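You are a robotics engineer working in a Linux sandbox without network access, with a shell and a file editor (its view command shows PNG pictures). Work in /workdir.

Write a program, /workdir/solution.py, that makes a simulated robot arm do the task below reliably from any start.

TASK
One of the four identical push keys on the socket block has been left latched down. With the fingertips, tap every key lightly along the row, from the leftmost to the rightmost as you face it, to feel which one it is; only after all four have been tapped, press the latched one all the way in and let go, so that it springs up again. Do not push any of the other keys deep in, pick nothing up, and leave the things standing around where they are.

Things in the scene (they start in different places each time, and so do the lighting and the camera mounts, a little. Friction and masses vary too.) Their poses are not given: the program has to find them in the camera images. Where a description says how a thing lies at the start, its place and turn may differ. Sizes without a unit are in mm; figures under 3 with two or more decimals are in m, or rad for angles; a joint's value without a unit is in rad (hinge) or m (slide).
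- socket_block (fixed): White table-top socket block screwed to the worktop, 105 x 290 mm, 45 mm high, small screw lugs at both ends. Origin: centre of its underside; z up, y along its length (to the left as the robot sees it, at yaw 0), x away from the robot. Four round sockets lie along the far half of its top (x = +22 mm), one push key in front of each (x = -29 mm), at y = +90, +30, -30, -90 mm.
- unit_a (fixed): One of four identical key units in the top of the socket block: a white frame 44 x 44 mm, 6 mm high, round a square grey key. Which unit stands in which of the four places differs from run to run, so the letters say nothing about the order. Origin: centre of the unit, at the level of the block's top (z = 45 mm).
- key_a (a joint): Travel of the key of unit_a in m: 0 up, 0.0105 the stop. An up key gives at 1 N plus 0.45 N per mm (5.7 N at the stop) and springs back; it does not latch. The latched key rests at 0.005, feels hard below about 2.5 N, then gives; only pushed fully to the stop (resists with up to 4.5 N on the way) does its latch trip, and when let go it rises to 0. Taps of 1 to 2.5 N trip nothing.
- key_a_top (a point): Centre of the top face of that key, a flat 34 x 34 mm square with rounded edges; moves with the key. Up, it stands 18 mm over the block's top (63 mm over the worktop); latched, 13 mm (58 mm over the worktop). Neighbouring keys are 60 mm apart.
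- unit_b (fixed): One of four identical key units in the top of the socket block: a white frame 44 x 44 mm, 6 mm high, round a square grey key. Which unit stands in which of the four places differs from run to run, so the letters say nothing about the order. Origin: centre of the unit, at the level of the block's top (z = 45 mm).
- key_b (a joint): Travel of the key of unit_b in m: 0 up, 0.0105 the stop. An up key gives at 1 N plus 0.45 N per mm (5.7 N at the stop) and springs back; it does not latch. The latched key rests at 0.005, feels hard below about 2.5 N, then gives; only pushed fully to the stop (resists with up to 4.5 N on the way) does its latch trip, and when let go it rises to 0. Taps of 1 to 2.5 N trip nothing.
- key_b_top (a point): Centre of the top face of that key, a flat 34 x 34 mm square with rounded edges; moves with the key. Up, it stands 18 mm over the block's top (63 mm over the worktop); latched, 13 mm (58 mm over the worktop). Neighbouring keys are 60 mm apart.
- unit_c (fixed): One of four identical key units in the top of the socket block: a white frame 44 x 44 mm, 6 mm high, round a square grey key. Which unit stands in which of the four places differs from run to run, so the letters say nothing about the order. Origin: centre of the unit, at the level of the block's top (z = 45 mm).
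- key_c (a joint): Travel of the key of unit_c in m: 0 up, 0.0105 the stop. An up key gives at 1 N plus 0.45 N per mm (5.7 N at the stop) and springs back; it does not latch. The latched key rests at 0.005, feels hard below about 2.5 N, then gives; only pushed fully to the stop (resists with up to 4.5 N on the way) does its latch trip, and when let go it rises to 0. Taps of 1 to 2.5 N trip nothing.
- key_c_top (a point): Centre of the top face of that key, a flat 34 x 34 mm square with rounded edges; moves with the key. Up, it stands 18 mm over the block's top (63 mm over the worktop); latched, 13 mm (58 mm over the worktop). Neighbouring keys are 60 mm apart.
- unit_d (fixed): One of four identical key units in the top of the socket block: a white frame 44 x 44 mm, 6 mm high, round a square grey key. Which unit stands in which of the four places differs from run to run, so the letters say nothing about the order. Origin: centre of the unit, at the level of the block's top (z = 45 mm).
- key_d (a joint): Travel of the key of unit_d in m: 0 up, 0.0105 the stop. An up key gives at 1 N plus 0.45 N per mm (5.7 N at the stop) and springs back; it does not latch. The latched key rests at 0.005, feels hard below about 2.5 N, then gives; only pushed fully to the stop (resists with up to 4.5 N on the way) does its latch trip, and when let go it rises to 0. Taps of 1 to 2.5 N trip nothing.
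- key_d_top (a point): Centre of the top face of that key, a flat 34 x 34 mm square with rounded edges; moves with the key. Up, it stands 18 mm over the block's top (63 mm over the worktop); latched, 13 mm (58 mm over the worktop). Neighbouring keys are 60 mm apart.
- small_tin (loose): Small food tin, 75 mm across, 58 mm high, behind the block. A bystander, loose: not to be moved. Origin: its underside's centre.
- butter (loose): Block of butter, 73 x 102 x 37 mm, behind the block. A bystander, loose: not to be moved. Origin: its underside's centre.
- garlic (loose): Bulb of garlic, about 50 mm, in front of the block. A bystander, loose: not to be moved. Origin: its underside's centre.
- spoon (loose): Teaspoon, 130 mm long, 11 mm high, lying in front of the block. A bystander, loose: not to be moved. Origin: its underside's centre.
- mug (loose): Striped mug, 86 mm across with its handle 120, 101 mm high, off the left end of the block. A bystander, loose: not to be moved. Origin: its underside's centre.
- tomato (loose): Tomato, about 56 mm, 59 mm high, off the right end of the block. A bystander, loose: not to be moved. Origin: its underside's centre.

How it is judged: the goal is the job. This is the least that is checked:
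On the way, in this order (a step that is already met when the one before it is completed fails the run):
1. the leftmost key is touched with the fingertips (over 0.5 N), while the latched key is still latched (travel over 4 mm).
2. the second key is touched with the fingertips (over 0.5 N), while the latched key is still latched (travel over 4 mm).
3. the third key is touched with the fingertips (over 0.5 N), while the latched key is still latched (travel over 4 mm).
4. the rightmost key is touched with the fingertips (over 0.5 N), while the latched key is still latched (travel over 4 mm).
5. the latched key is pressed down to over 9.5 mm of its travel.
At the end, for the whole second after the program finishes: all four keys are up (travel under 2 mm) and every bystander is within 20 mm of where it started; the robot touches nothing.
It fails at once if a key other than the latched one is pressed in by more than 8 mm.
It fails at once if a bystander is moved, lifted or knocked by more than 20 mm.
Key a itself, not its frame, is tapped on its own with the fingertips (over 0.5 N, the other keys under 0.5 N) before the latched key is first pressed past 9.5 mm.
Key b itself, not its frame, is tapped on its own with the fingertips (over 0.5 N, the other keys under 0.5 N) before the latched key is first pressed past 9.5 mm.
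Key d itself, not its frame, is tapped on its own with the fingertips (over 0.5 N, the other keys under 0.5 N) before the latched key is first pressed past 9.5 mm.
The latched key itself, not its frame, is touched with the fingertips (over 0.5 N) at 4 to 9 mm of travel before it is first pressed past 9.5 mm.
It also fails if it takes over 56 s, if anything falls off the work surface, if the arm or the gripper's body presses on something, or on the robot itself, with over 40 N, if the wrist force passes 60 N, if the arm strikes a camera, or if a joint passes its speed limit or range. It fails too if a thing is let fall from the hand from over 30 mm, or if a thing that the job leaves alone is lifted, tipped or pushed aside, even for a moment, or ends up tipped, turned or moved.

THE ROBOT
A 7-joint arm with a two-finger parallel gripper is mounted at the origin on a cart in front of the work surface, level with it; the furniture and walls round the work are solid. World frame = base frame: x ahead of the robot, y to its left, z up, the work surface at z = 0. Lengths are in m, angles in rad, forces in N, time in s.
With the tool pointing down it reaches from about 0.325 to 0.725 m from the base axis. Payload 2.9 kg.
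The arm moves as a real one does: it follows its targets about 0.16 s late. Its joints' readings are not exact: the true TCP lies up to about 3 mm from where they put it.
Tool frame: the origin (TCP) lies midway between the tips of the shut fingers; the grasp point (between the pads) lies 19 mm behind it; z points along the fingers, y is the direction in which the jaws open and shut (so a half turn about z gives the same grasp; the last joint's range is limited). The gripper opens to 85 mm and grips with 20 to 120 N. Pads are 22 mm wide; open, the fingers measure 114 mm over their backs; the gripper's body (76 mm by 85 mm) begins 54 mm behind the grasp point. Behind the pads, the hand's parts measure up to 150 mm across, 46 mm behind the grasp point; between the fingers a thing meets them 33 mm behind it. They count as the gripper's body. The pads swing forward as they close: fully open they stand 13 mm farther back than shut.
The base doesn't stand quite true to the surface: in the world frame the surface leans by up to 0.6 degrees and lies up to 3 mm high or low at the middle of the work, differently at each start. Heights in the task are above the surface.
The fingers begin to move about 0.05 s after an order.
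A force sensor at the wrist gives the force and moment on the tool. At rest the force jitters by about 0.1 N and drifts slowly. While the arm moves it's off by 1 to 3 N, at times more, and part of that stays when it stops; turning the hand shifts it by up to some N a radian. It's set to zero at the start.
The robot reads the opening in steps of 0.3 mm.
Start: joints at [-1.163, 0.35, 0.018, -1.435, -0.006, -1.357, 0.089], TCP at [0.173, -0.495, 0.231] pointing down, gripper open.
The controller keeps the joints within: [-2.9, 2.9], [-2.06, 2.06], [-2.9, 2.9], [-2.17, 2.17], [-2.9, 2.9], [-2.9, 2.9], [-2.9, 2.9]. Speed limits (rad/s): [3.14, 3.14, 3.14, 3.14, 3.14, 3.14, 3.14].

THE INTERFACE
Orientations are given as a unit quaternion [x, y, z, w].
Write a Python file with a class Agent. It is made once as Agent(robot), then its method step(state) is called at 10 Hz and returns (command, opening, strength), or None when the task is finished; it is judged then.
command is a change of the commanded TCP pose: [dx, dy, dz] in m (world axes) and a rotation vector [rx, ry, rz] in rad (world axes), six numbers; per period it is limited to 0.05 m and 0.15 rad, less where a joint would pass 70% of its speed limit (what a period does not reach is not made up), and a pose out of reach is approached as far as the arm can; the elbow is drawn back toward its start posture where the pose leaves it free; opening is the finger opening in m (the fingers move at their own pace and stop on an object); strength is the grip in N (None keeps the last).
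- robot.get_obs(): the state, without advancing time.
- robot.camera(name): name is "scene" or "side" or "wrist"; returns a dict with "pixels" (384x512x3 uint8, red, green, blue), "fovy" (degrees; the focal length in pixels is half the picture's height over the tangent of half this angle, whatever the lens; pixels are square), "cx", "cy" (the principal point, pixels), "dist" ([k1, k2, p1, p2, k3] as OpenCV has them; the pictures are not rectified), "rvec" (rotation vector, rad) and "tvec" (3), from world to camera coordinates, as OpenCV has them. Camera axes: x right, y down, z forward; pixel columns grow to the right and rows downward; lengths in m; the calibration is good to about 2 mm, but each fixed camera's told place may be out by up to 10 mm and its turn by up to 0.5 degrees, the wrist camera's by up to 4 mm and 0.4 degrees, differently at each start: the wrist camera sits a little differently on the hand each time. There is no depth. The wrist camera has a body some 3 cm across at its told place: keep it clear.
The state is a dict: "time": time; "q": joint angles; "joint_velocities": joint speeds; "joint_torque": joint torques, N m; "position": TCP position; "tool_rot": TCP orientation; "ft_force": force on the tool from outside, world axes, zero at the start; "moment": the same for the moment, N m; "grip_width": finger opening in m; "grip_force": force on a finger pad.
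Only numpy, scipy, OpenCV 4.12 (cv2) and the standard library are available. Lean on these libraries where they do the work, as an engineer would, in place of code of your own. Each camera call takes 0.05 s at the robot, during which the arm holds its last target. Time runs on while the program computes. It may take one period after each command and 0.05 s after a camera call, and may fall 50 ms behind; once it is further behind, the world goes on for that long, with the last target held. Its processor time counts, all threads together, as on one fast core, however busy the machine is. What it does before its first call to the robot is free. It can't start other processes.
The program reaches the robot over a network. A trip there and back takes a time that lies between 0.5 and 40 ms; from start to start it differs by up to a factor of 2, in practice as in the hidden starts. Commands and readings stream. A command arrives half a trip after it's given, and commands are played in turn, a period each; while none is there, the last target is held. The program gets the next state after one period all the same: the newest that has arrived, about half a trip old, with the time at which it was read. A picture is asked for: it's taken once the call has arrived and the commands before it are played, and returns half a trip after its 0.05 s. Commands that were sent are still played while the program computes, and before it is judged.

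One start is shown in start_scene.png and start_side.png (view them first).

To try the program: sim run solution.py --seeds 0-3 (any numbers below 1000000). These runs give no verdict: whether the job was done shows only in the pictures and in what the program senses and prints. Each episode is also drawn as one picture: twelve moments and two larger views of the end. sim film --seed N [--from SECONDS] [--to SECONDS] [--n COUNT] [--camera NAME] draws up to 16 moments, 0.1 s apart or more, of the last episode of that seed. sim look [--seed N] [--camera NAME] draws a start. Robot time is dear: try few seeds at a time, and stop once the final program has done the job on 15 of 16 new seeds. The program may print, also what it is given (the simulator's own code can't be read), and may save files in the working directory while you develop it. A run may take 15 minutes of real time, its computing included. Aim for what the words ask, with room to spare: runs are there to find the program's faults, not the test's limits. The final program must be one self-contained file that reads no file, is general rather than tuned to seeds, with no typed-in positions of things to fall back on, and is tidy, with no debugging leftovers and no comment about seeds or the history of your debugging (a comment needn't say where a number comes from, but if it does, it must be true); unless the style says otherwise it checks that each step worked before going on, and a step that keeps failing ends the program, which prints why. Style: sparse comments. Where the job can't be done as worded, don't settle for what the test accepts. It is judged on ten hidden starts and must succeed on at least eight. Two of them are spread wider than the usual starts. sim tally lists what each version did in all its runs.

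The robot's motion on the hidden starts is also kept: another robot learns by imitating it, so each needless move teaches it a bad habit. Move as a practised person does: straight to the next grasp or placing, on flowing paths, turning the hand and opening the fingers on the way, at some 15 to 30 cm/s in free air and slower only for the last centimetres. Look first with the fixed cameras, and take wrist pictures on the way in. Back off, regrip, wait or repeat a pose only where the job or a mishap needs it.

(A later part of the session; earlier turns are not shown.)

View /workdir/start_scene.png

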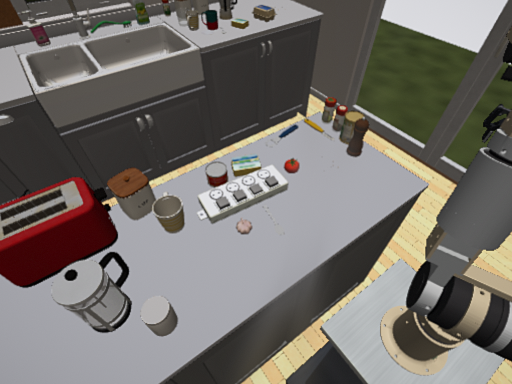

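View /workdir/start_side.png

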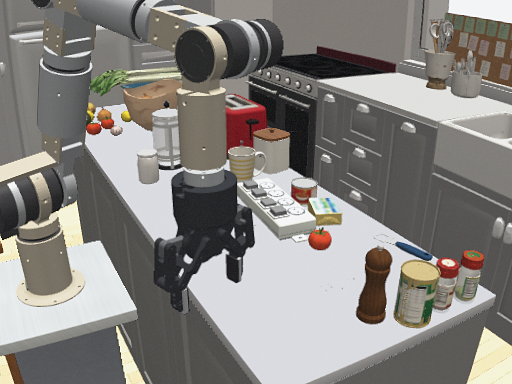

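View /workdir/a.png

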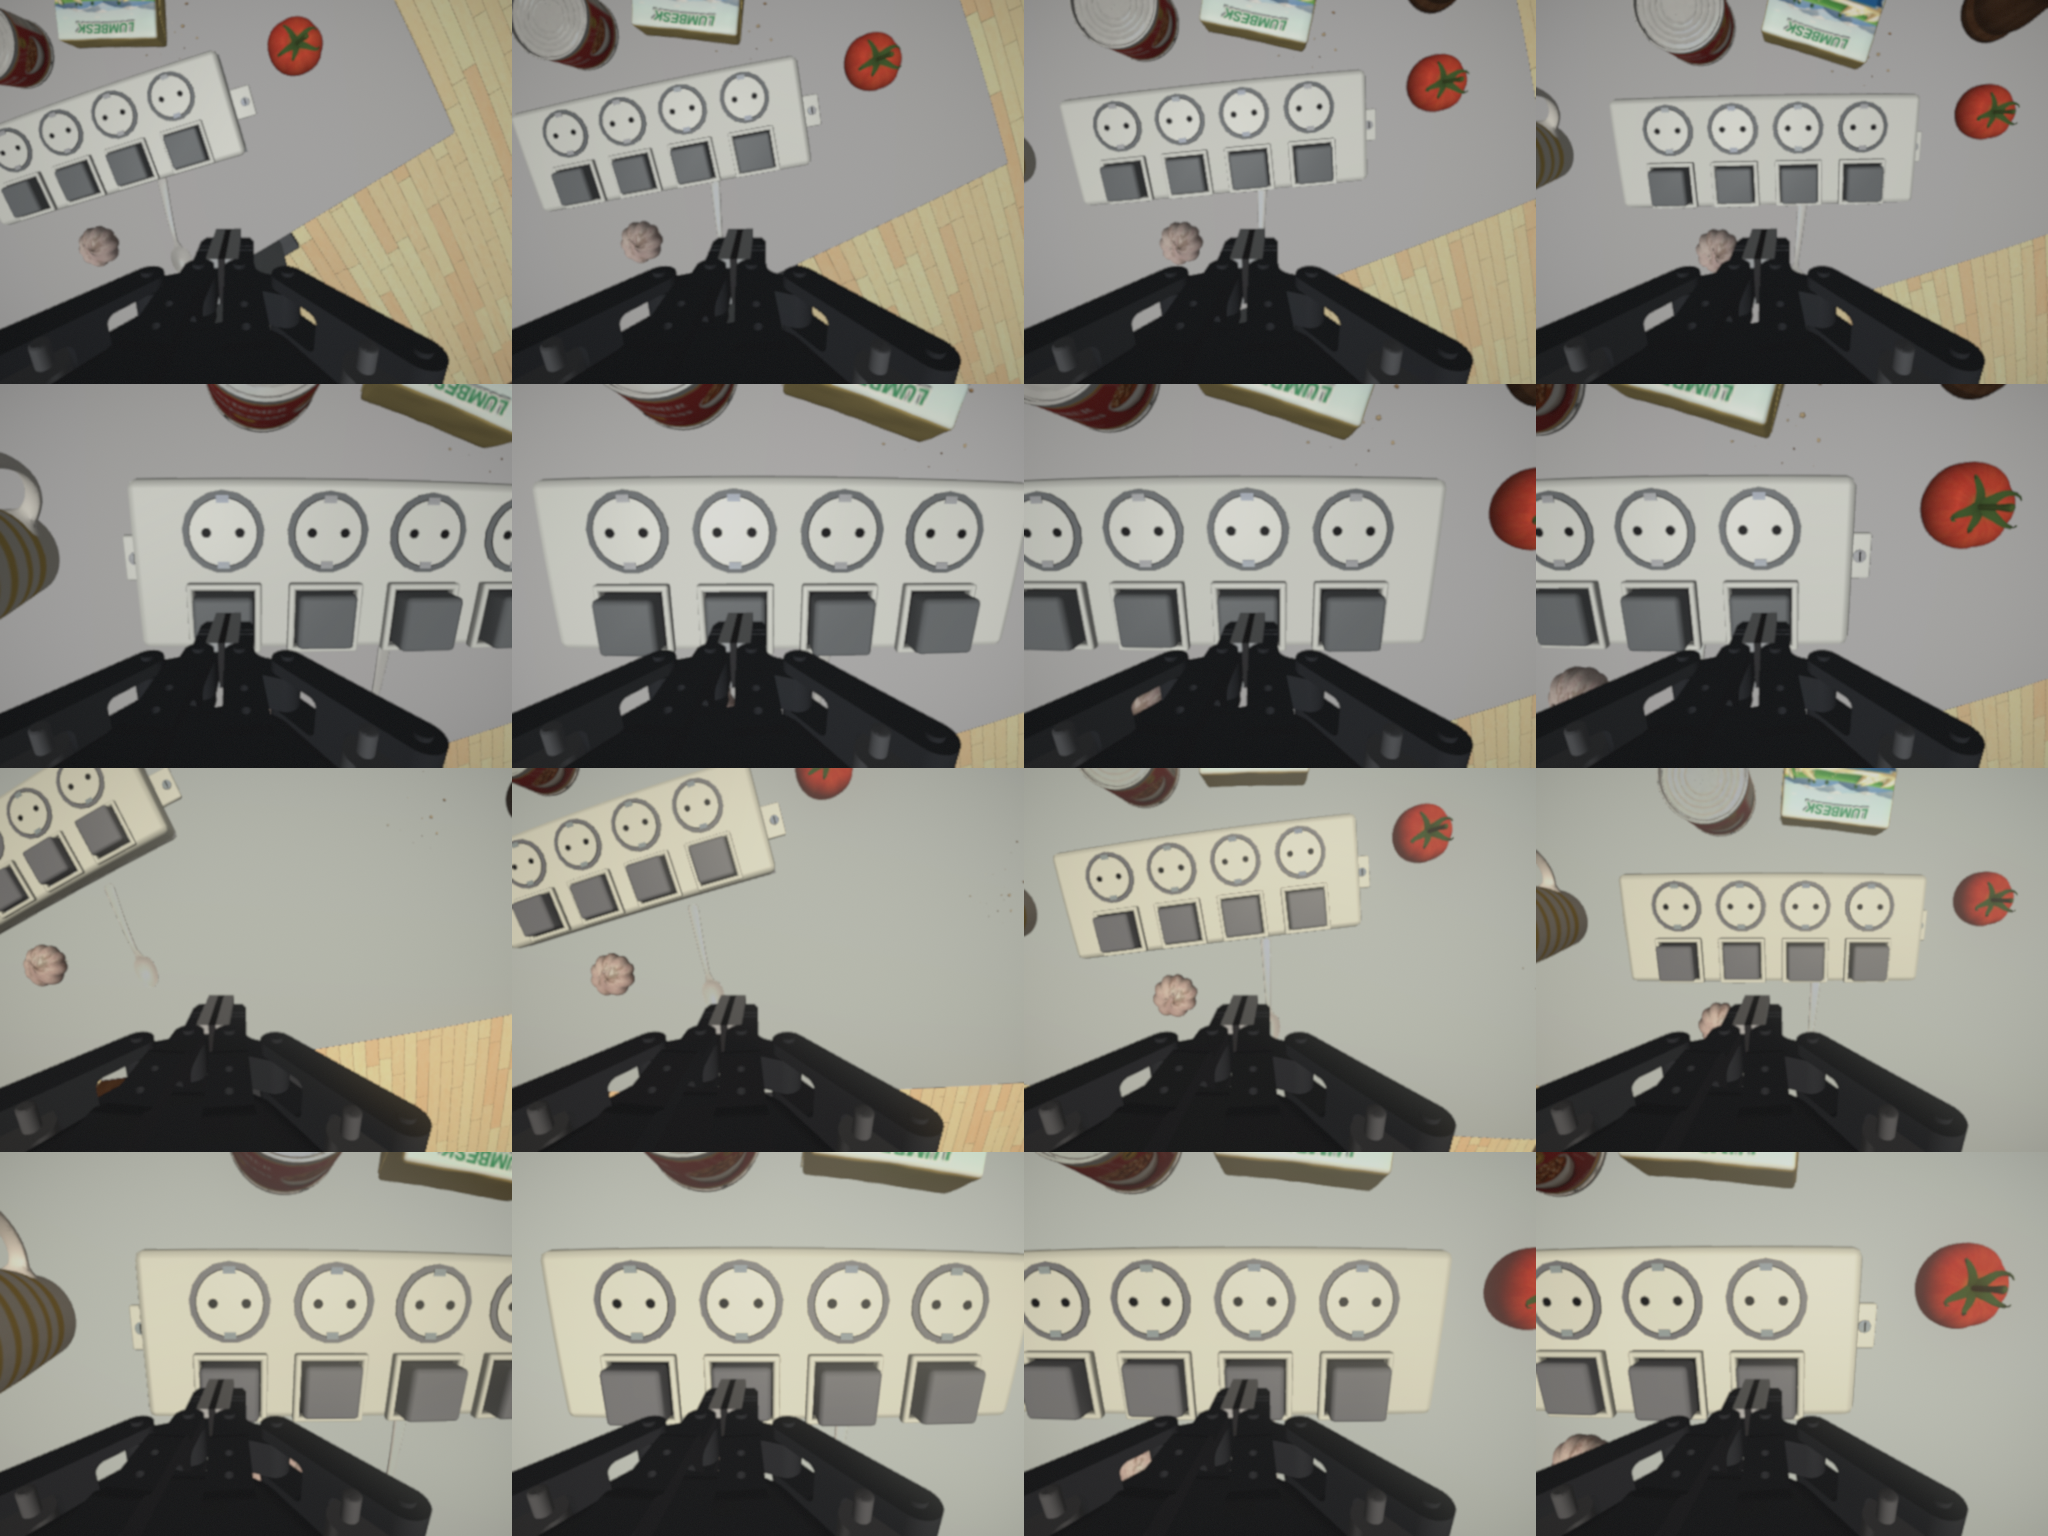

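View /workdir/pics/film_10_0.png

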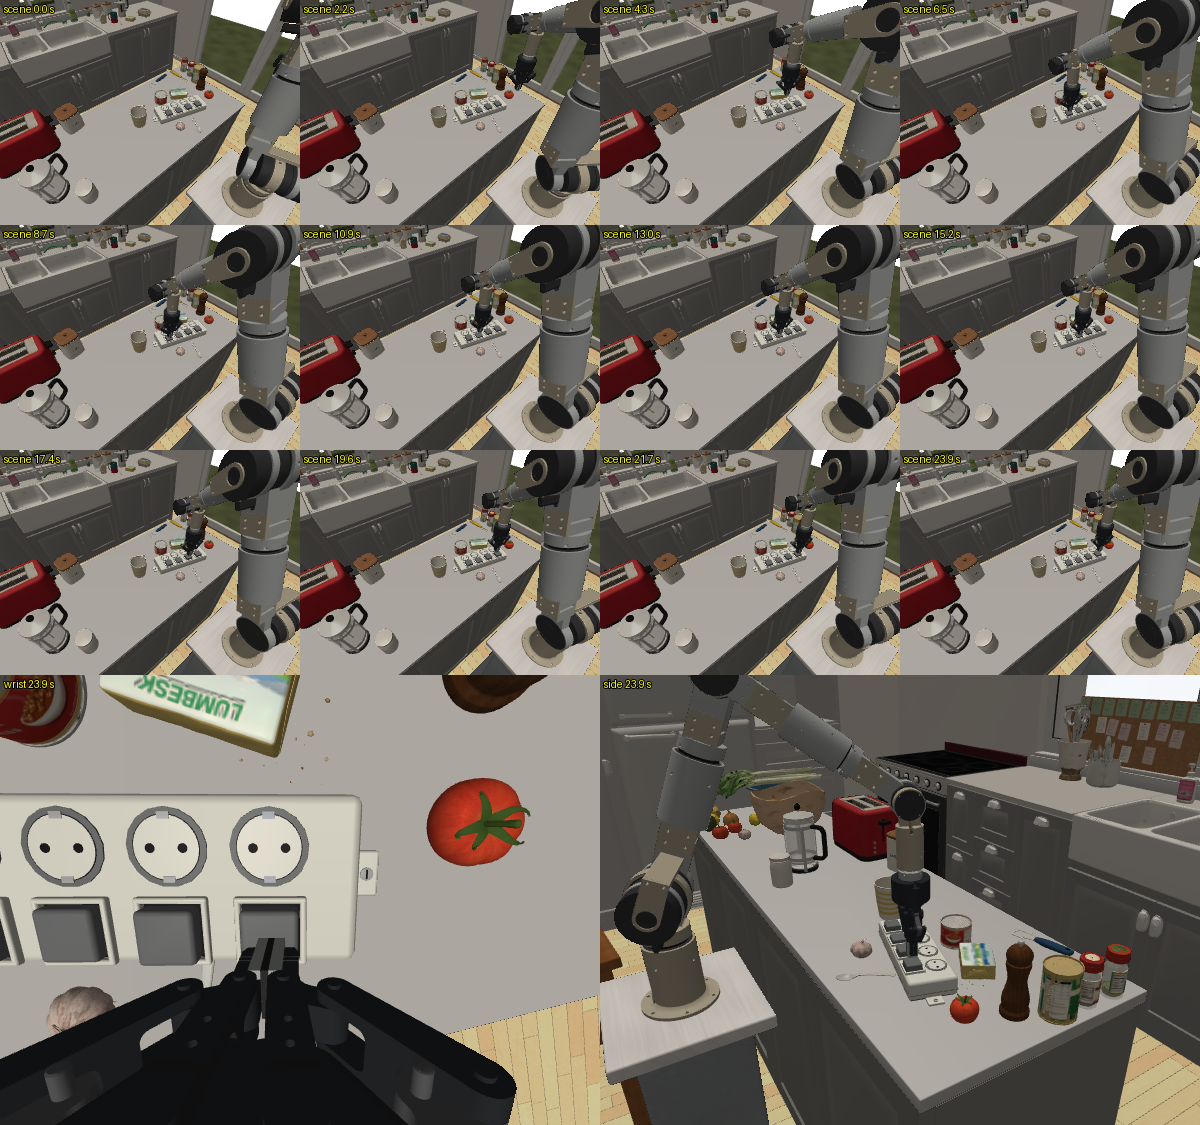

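```bash
cd /workdir; cat > pl2.py <<'E'
import pickle,glob,cv2,numpy as np
np.set_printoptions(precision=3,suppress=True,linewidth=200)
rows=[]
for f in sorted(glob.glob('data/probe*')):
    log,pics=pickle.load(open(f,'rb')); print(f)
    rows.append(np.hstack([cv2.resize(p[0]['pixels'][180:290,160:290],None,fx=4,fy=4,interpolation=cv2.INTER_CUBIC) for p in pics[4:]]))
    for i,(st,p,tag) in enumerate(log):
        if any(l[2].startswith('hold') for l in log[max(0,i-3):i+5]) and any(l[2] in('hold0','hold2') for l in log[max(0,i-3):i+5]):
            print(f"{st['time']:.2f} {tag} z{st['position'][2]*1e3:.2f} F{st['ft_force']} M{st['moment']} w{st['grip_width']:.4f} g{st['grip_force']:.1f} {st['joint_torque']}")
cv2.imwrite('a.png',np.vstack(rows)[...,::-1])
E
python3 pl2.py; sim film --seed 0 --from 18.4 --to 19.9 --n 6 --camera wrist
```

View /workdir/a.png

```text
data/probe_1583.pkl
7.96 dn0 z64.46 F[-0.284  0.138 -0.094] M[ 0.008  0.016 -0.015] w0.0000 g0.0 [  2.076 -14.755  -3.893  14.557   0.684   0.954  -0.105]
8.06 dn0 z63.99 F[-0.152  0.2   -0.144] M[0.023 0.015 0.005] w0.0000 g0.0 [  2.096 -14.773  -3.873  14.584   0.65    0.94   -0.108]
8.16 dn0 z63.56 F[-0.542  0.209  0.845] M[0.046 0.068 0.016] w0.0000 g0.4 [  2.034 -14.481  -3.899  14.428   0.677   1.047  -0.1  ]
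8.26 dn0 z63.09 F[-0.433  0.13   1.149] M[0.041 0.097 0.01 ] w0.0000 g0.5 [  2.059 -14.428  -3.931  14.394   0.663   1.055  -0.101]
8.36 hold0 z62.57 F[-0.797 -0.115  1.449] M[ 0.026  0.09  -0.006] w0.0000 g0.7 [  2.041 -14.363  -3.9    14.33    0.685   1.066  -0.111]
8.46 hold0 z62.11 F[-0.839  0.214  1.652] M[0.049 0.108 0.008] w0.0000 g0.8 [  2.036 -14.428  -3.924  14.308   0.707   1.091  -0.095]
8.56 hold0 z61.89 F[-0.753  0.226  1.783] M[0.059 0.102 0.014] w0.0000 g0.8 [  2.02  -14.328  -3.925  14.257   0.668   1.106  -0.113]
8.66 hold0 z61.87 F[-1.069  0.237  2.318] M[0.055 0.146 0.002] w0.0000 g1.2 [  2.007 -14.078  -3.912  14.15    0.684   1.165  -0.11 ]
8.76 hold0 z61.87 F[-1.11   0.368  2.827] M[ 0.076  0.176 -0.009] w0.0000 g1.3 [  1.975 -13.928  -3.938  14.093   0.693   1.196  -0.107]
8.86 hold0 z61.87 F[-1.256  0.305  3.1  ] M[0.085 0.202 0.015] w0.0000 g1.5 [  1.981 -13.817  -3.936  14.041   0.693   1.248  -0.102]
8.96 up0 z61.88 F[-1.298  0.373  3.615] M[ 0.103  0.226 -0.002] w0.0000 g1.7 [  1.96  -13.685  -3.949  14.004   0.683   1.279  -0.091]
9.11 up0 z61.88 F[-1.486  0.199  2.435] M[0.065 0.219 0.013] w0.0000 g1.2 [  2.023 -15.161  -3.931  14.357   0.705   0.903  -0.085]
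9.21 up0 z62.13 F[-1.401 -0.248  1.059] M[0.042 0.216 0.003] w-0.0000 g0.7 [  2.065 -23.757  -3.921  15.079   0.656  -0.669  -0.051]
17.46 dn2 z65.23 F[-0.54  -0.269 -0.162] M[-0.015  0.028  0.011] w0.0000 g0.0 [ -2.35  -14.48    1.113   5.352  -1.005   0.934   0.1  ]
17.56 dn2 z64.20 F[-0.71  -0.249 -0.487] M[-0.01   0.032  0.01 ] w0.0000 g0.0 [ -2.324 -14.511   1.099   5.331  -1.233   0.944   0.086]
17.66 dn2 z63.21 F[-0.839 -0.025  0.466] M[0.022 0.063 0.003] w0.0000 g0.4 [ -2.344 -14.409   1.114   5.227  -1.437   0.992   0.112]
17.76 dn2 z62.31 F[-1.069  0.087  0.965] M[0.04  0.078 0.016] w0.0000 g0.6 [ -2.346 -14.138   1.161   5.142  -1.668   1.037   0.096]
17.86 hold2 z61.34 F[-0.908  0.436  1.375] M[0.049 0.103 0.004] w0.0000 g0.8 [ -2.368 -13.999   1.183   5.054  -1.916   1.069   0.092]
17.96 hold2 z61.22 F[-2.869  1.475  9.433] M[0.303 0.487 0.006] w0.0000 g4.7 [ -2.669 -11.114   1.437   3.673  -2.052   1.996   0.113]
18.06 hold2 z61.21 F[-3.345  1.947 11.245] M[0.4   0.591 0.009] w0.0000 g5.7 [ -2.929 -10.701   1.333   3.325  -1.793   2.37    0.103]
18.16 hold2 z61.22 F[-3.949  2.102 11.92 ] M[0.416 0.722 0.015] w0.0000 g6.0 [ -3.178 -10.646   1.496   3.173  -1.775   2.356   0.088]
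18.26 hold2 z61.18 F[-4.006  2.166 13.968] M[0.453 0.729 0.019] w0.0000 g7.0 [ -2.903 -10.735   1.527   3.529  -1.731   2.396   0.102]
18.36 hold2 z61.18 F[-4.176  2.509 14.647] M[0.505 0.746 0.008] w0.0000 g7.3 [ -2.9   -10.866   1.549   3.421  -1.805   2.429   0.118]
18.46 up2 z61.18 F[-4.428  2.497 15.012] M[0.51  0.8   0.015] w0.0000 g7.5 [ -2.902 -10.986   1.582   3.358  -1.823   2.45    0.11 ]
18.61 up2 z61.16 F[-4.709  2.466 15.53 ] M[0.519 0.855 0.013] w0.0000 g7.8 [ -2.877 -13.955   1.596   3.926  -1.925   2.023   0.092]
18.71 up2 z61.18 F[-4.623  2.845 15.625] M[ 0.542  0.848 -0.005] w0.0000 g7.8 [ -2.84  -23.839   1.621   6.311  -1.867   0.209   0.122]
data/probe_2268.pkl
7.96 dn0 z62.05 F[0.347 0.442 0.175] M[ 0.008 -0.007  0.005] w0.0000 g0.0 [  2.08  -19.945  -3.617  15.56    0.65    0.954  -0.128]
8.06 dn0 z61.56 F[0.115 0.671 0.349] M[ 0.005 -0.003  0.007] w0.0000 g0.0 [  2.049 -19.967  -3.677  15.54    0.635   0.933  -0.116]
8.16 dn0 z61.20 F[0.352 0.606 1.097] M[0.001 0.038 0.023] w0.0000 g0.4 [  2.013 -19.534  -3.712  15.256   0.639   0.967  -0.101]
8.26 dn0 z60.72 F[0.049 0.52  1.277] M[ 0.009  0.035 -0.008] w0.0000 g0.5 [  2.008 -19.553  -3.718  15.212   0.624   0.989  -0.116]
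8.36 hold0 z60.23 F[0.074 0.412 1.474] M[0.022 0.027 0.007] w0.0000 g0.6 [  2.003 -19.445  -3.746  15.133   0.648   0.986  -0.106]
8.46 hold0 z59.76 F[-0.011  0.578  1.646] M[0.031 0.037 0.009] w0.0000 g0.7 [  2.012 -19.467  -3.783  15.078   0.655   0.983  -0.095]
8.56 hold0 z59.53 F[-0.051  0.518  1.755] M[0.016 0.048 0.012] w0.0000 g0.8 [  1.994 -19.369  -3.811  15.016   0.649   1.01   -0.103]
8.66 hold0 z59.42 F[-0.108  0.604  1.908] M[0.026 0.037 0.018] w0.0000 g0.9 [  1.988 -19.352  -3.822  14.973   0.656   0.99   -0.101]
8.76 hold0 z59.43 F[-0.035  0.667  2.236] M[ 0.032  0.037 -0.001] w0.0000 g0.9 [  1.97  -19.204  -3.813  14.855   0.654   0.969  -0.123]
8.86 hold0 z59.42 F[-0.136  0.627  2.286] M[0.041 0.027 0.008] w0.0000 g1.0 [  1.969 -19.119  -3.851  14.791   0.679   0.976  -0.105]
8.96 up0 z59.43 F[-0.158  0.725  2.506] M[0.058 0.053 0.007] w0.0000 g1.1 [  1.975 -19.027  -3.877  14.738   0.687   0.965  -0.104]
9.11 up0 z59.46 F[-0.019  0.476  1.798] M[0.02  0.036 0.006] w0.0000 g0.8 [  2.002 -20.201  -3.893  15.033   0.663   0.682  -0.102]
9.21 up0 z59.86 F[-0.41   0.303  1.919] M[-0.006  0.073  0.003] w0.0000 g0.7 [  2.014 -27.229  -3.88   15.173   0.649  -0.866  -0.09 ]
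17.36 dn2 z63.80 F[ 0.382  0.401 -0.207] M[0.011 0.002 0.019] w0.0000 g0.0 [  2.084 -19.696   1.133   6.125  -1.547   0.932   0.108]
17.46 dn2 z62.78 F[0.371 0.535 0.175] M[0.002 0.007 0.011] w0.0000 g0.0 [  2.06  -19.746   1.124   6.111  -1.82    0.961   0.086]
17.56 dn2 z61.74 F[ 0.225  0.658 -0.099] M[0.006 0.001 0.019] w0.0000 g0.0 [  2.102 -19.746   1.145   6.108  -2.113   0.943   0.112]
17.66 dn2 z60.90 F[-0.201  0.842  0.854] M[0.044 0.05  0.006] w0.0000 g0.5 [  1.986 -19.273   1.086   5.849  -2.04    1.05    0.094]
17.76 hold2 z59.99 F[-0.16   0.567  1.328] M[-0.031  0.079  0.003] w-0.0000 g0.7 [  1.596 -19.199   1.249   5.894  -1.886   1.093   0.103]
17.86 hold2 z59.27 F[-0.372  0.748  3.064] M[-0.044  0.251  0.018] w-0.0000 g1.3 [  1.048 -18.253   1.409   5.381  -1.962   1.405   0.109]
17.96 hold2 z59.22 F[-1.494  0.563  5.962] M[-0.04   0.354  0.001] w-0.0000 g3.1 [  0.529 -17.418   1.628   4.853  -2.062   1.855   0.115]
18.06 hold2 z59.22 F[-1.988  0.356  6.634] M[-0.096  0.465  0.012] w-0.0000 g3.2 [  0.445 -17.196   1.751   4.755  -2.089   1.923   0.095]
18.16 hold2 z59.24 F[-2.113  0.192  6.498] M[-0.092  0.488  0.013] w-0.0000 g3.2 [  0.355 -17.204   1.869   4.68   -2.096   1.957   0.129]
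18.26 hold2 z59.26 F[-2.008  0.266  6.587] M[-0.099  0.491 -0.   ] w-0.0000 g3.2 [  0.302 -17.228   1.975   4.653  -2.132   1.957   0.126]
18.36 up2 z59.22 F[-2.122  0.315  6.553] M[-0.082  0.482  0.015] w-0.0000 g3.2 [  0.211 -17.252   2.066   4.608  -2.151   1.973   0.086]
18.51 up2 z59.24 F[-2.679 -0.183  6.647] M[-0.158  0.577  0.012] w-0.0000 g3.2 [  0.108 -19.542   1.674   5.142  -1.807   1.63    0.088]
18.61 up2 z59.23 F[-2.581 -0.352  6.615] M[-0.198  0.579 -0.005] w-0.0000 g3.3 [ -0.078 -27.229   1.756   7.306  -1.837   0.123   0.124]
picture: /workdir/pics/part_0_0.png
```

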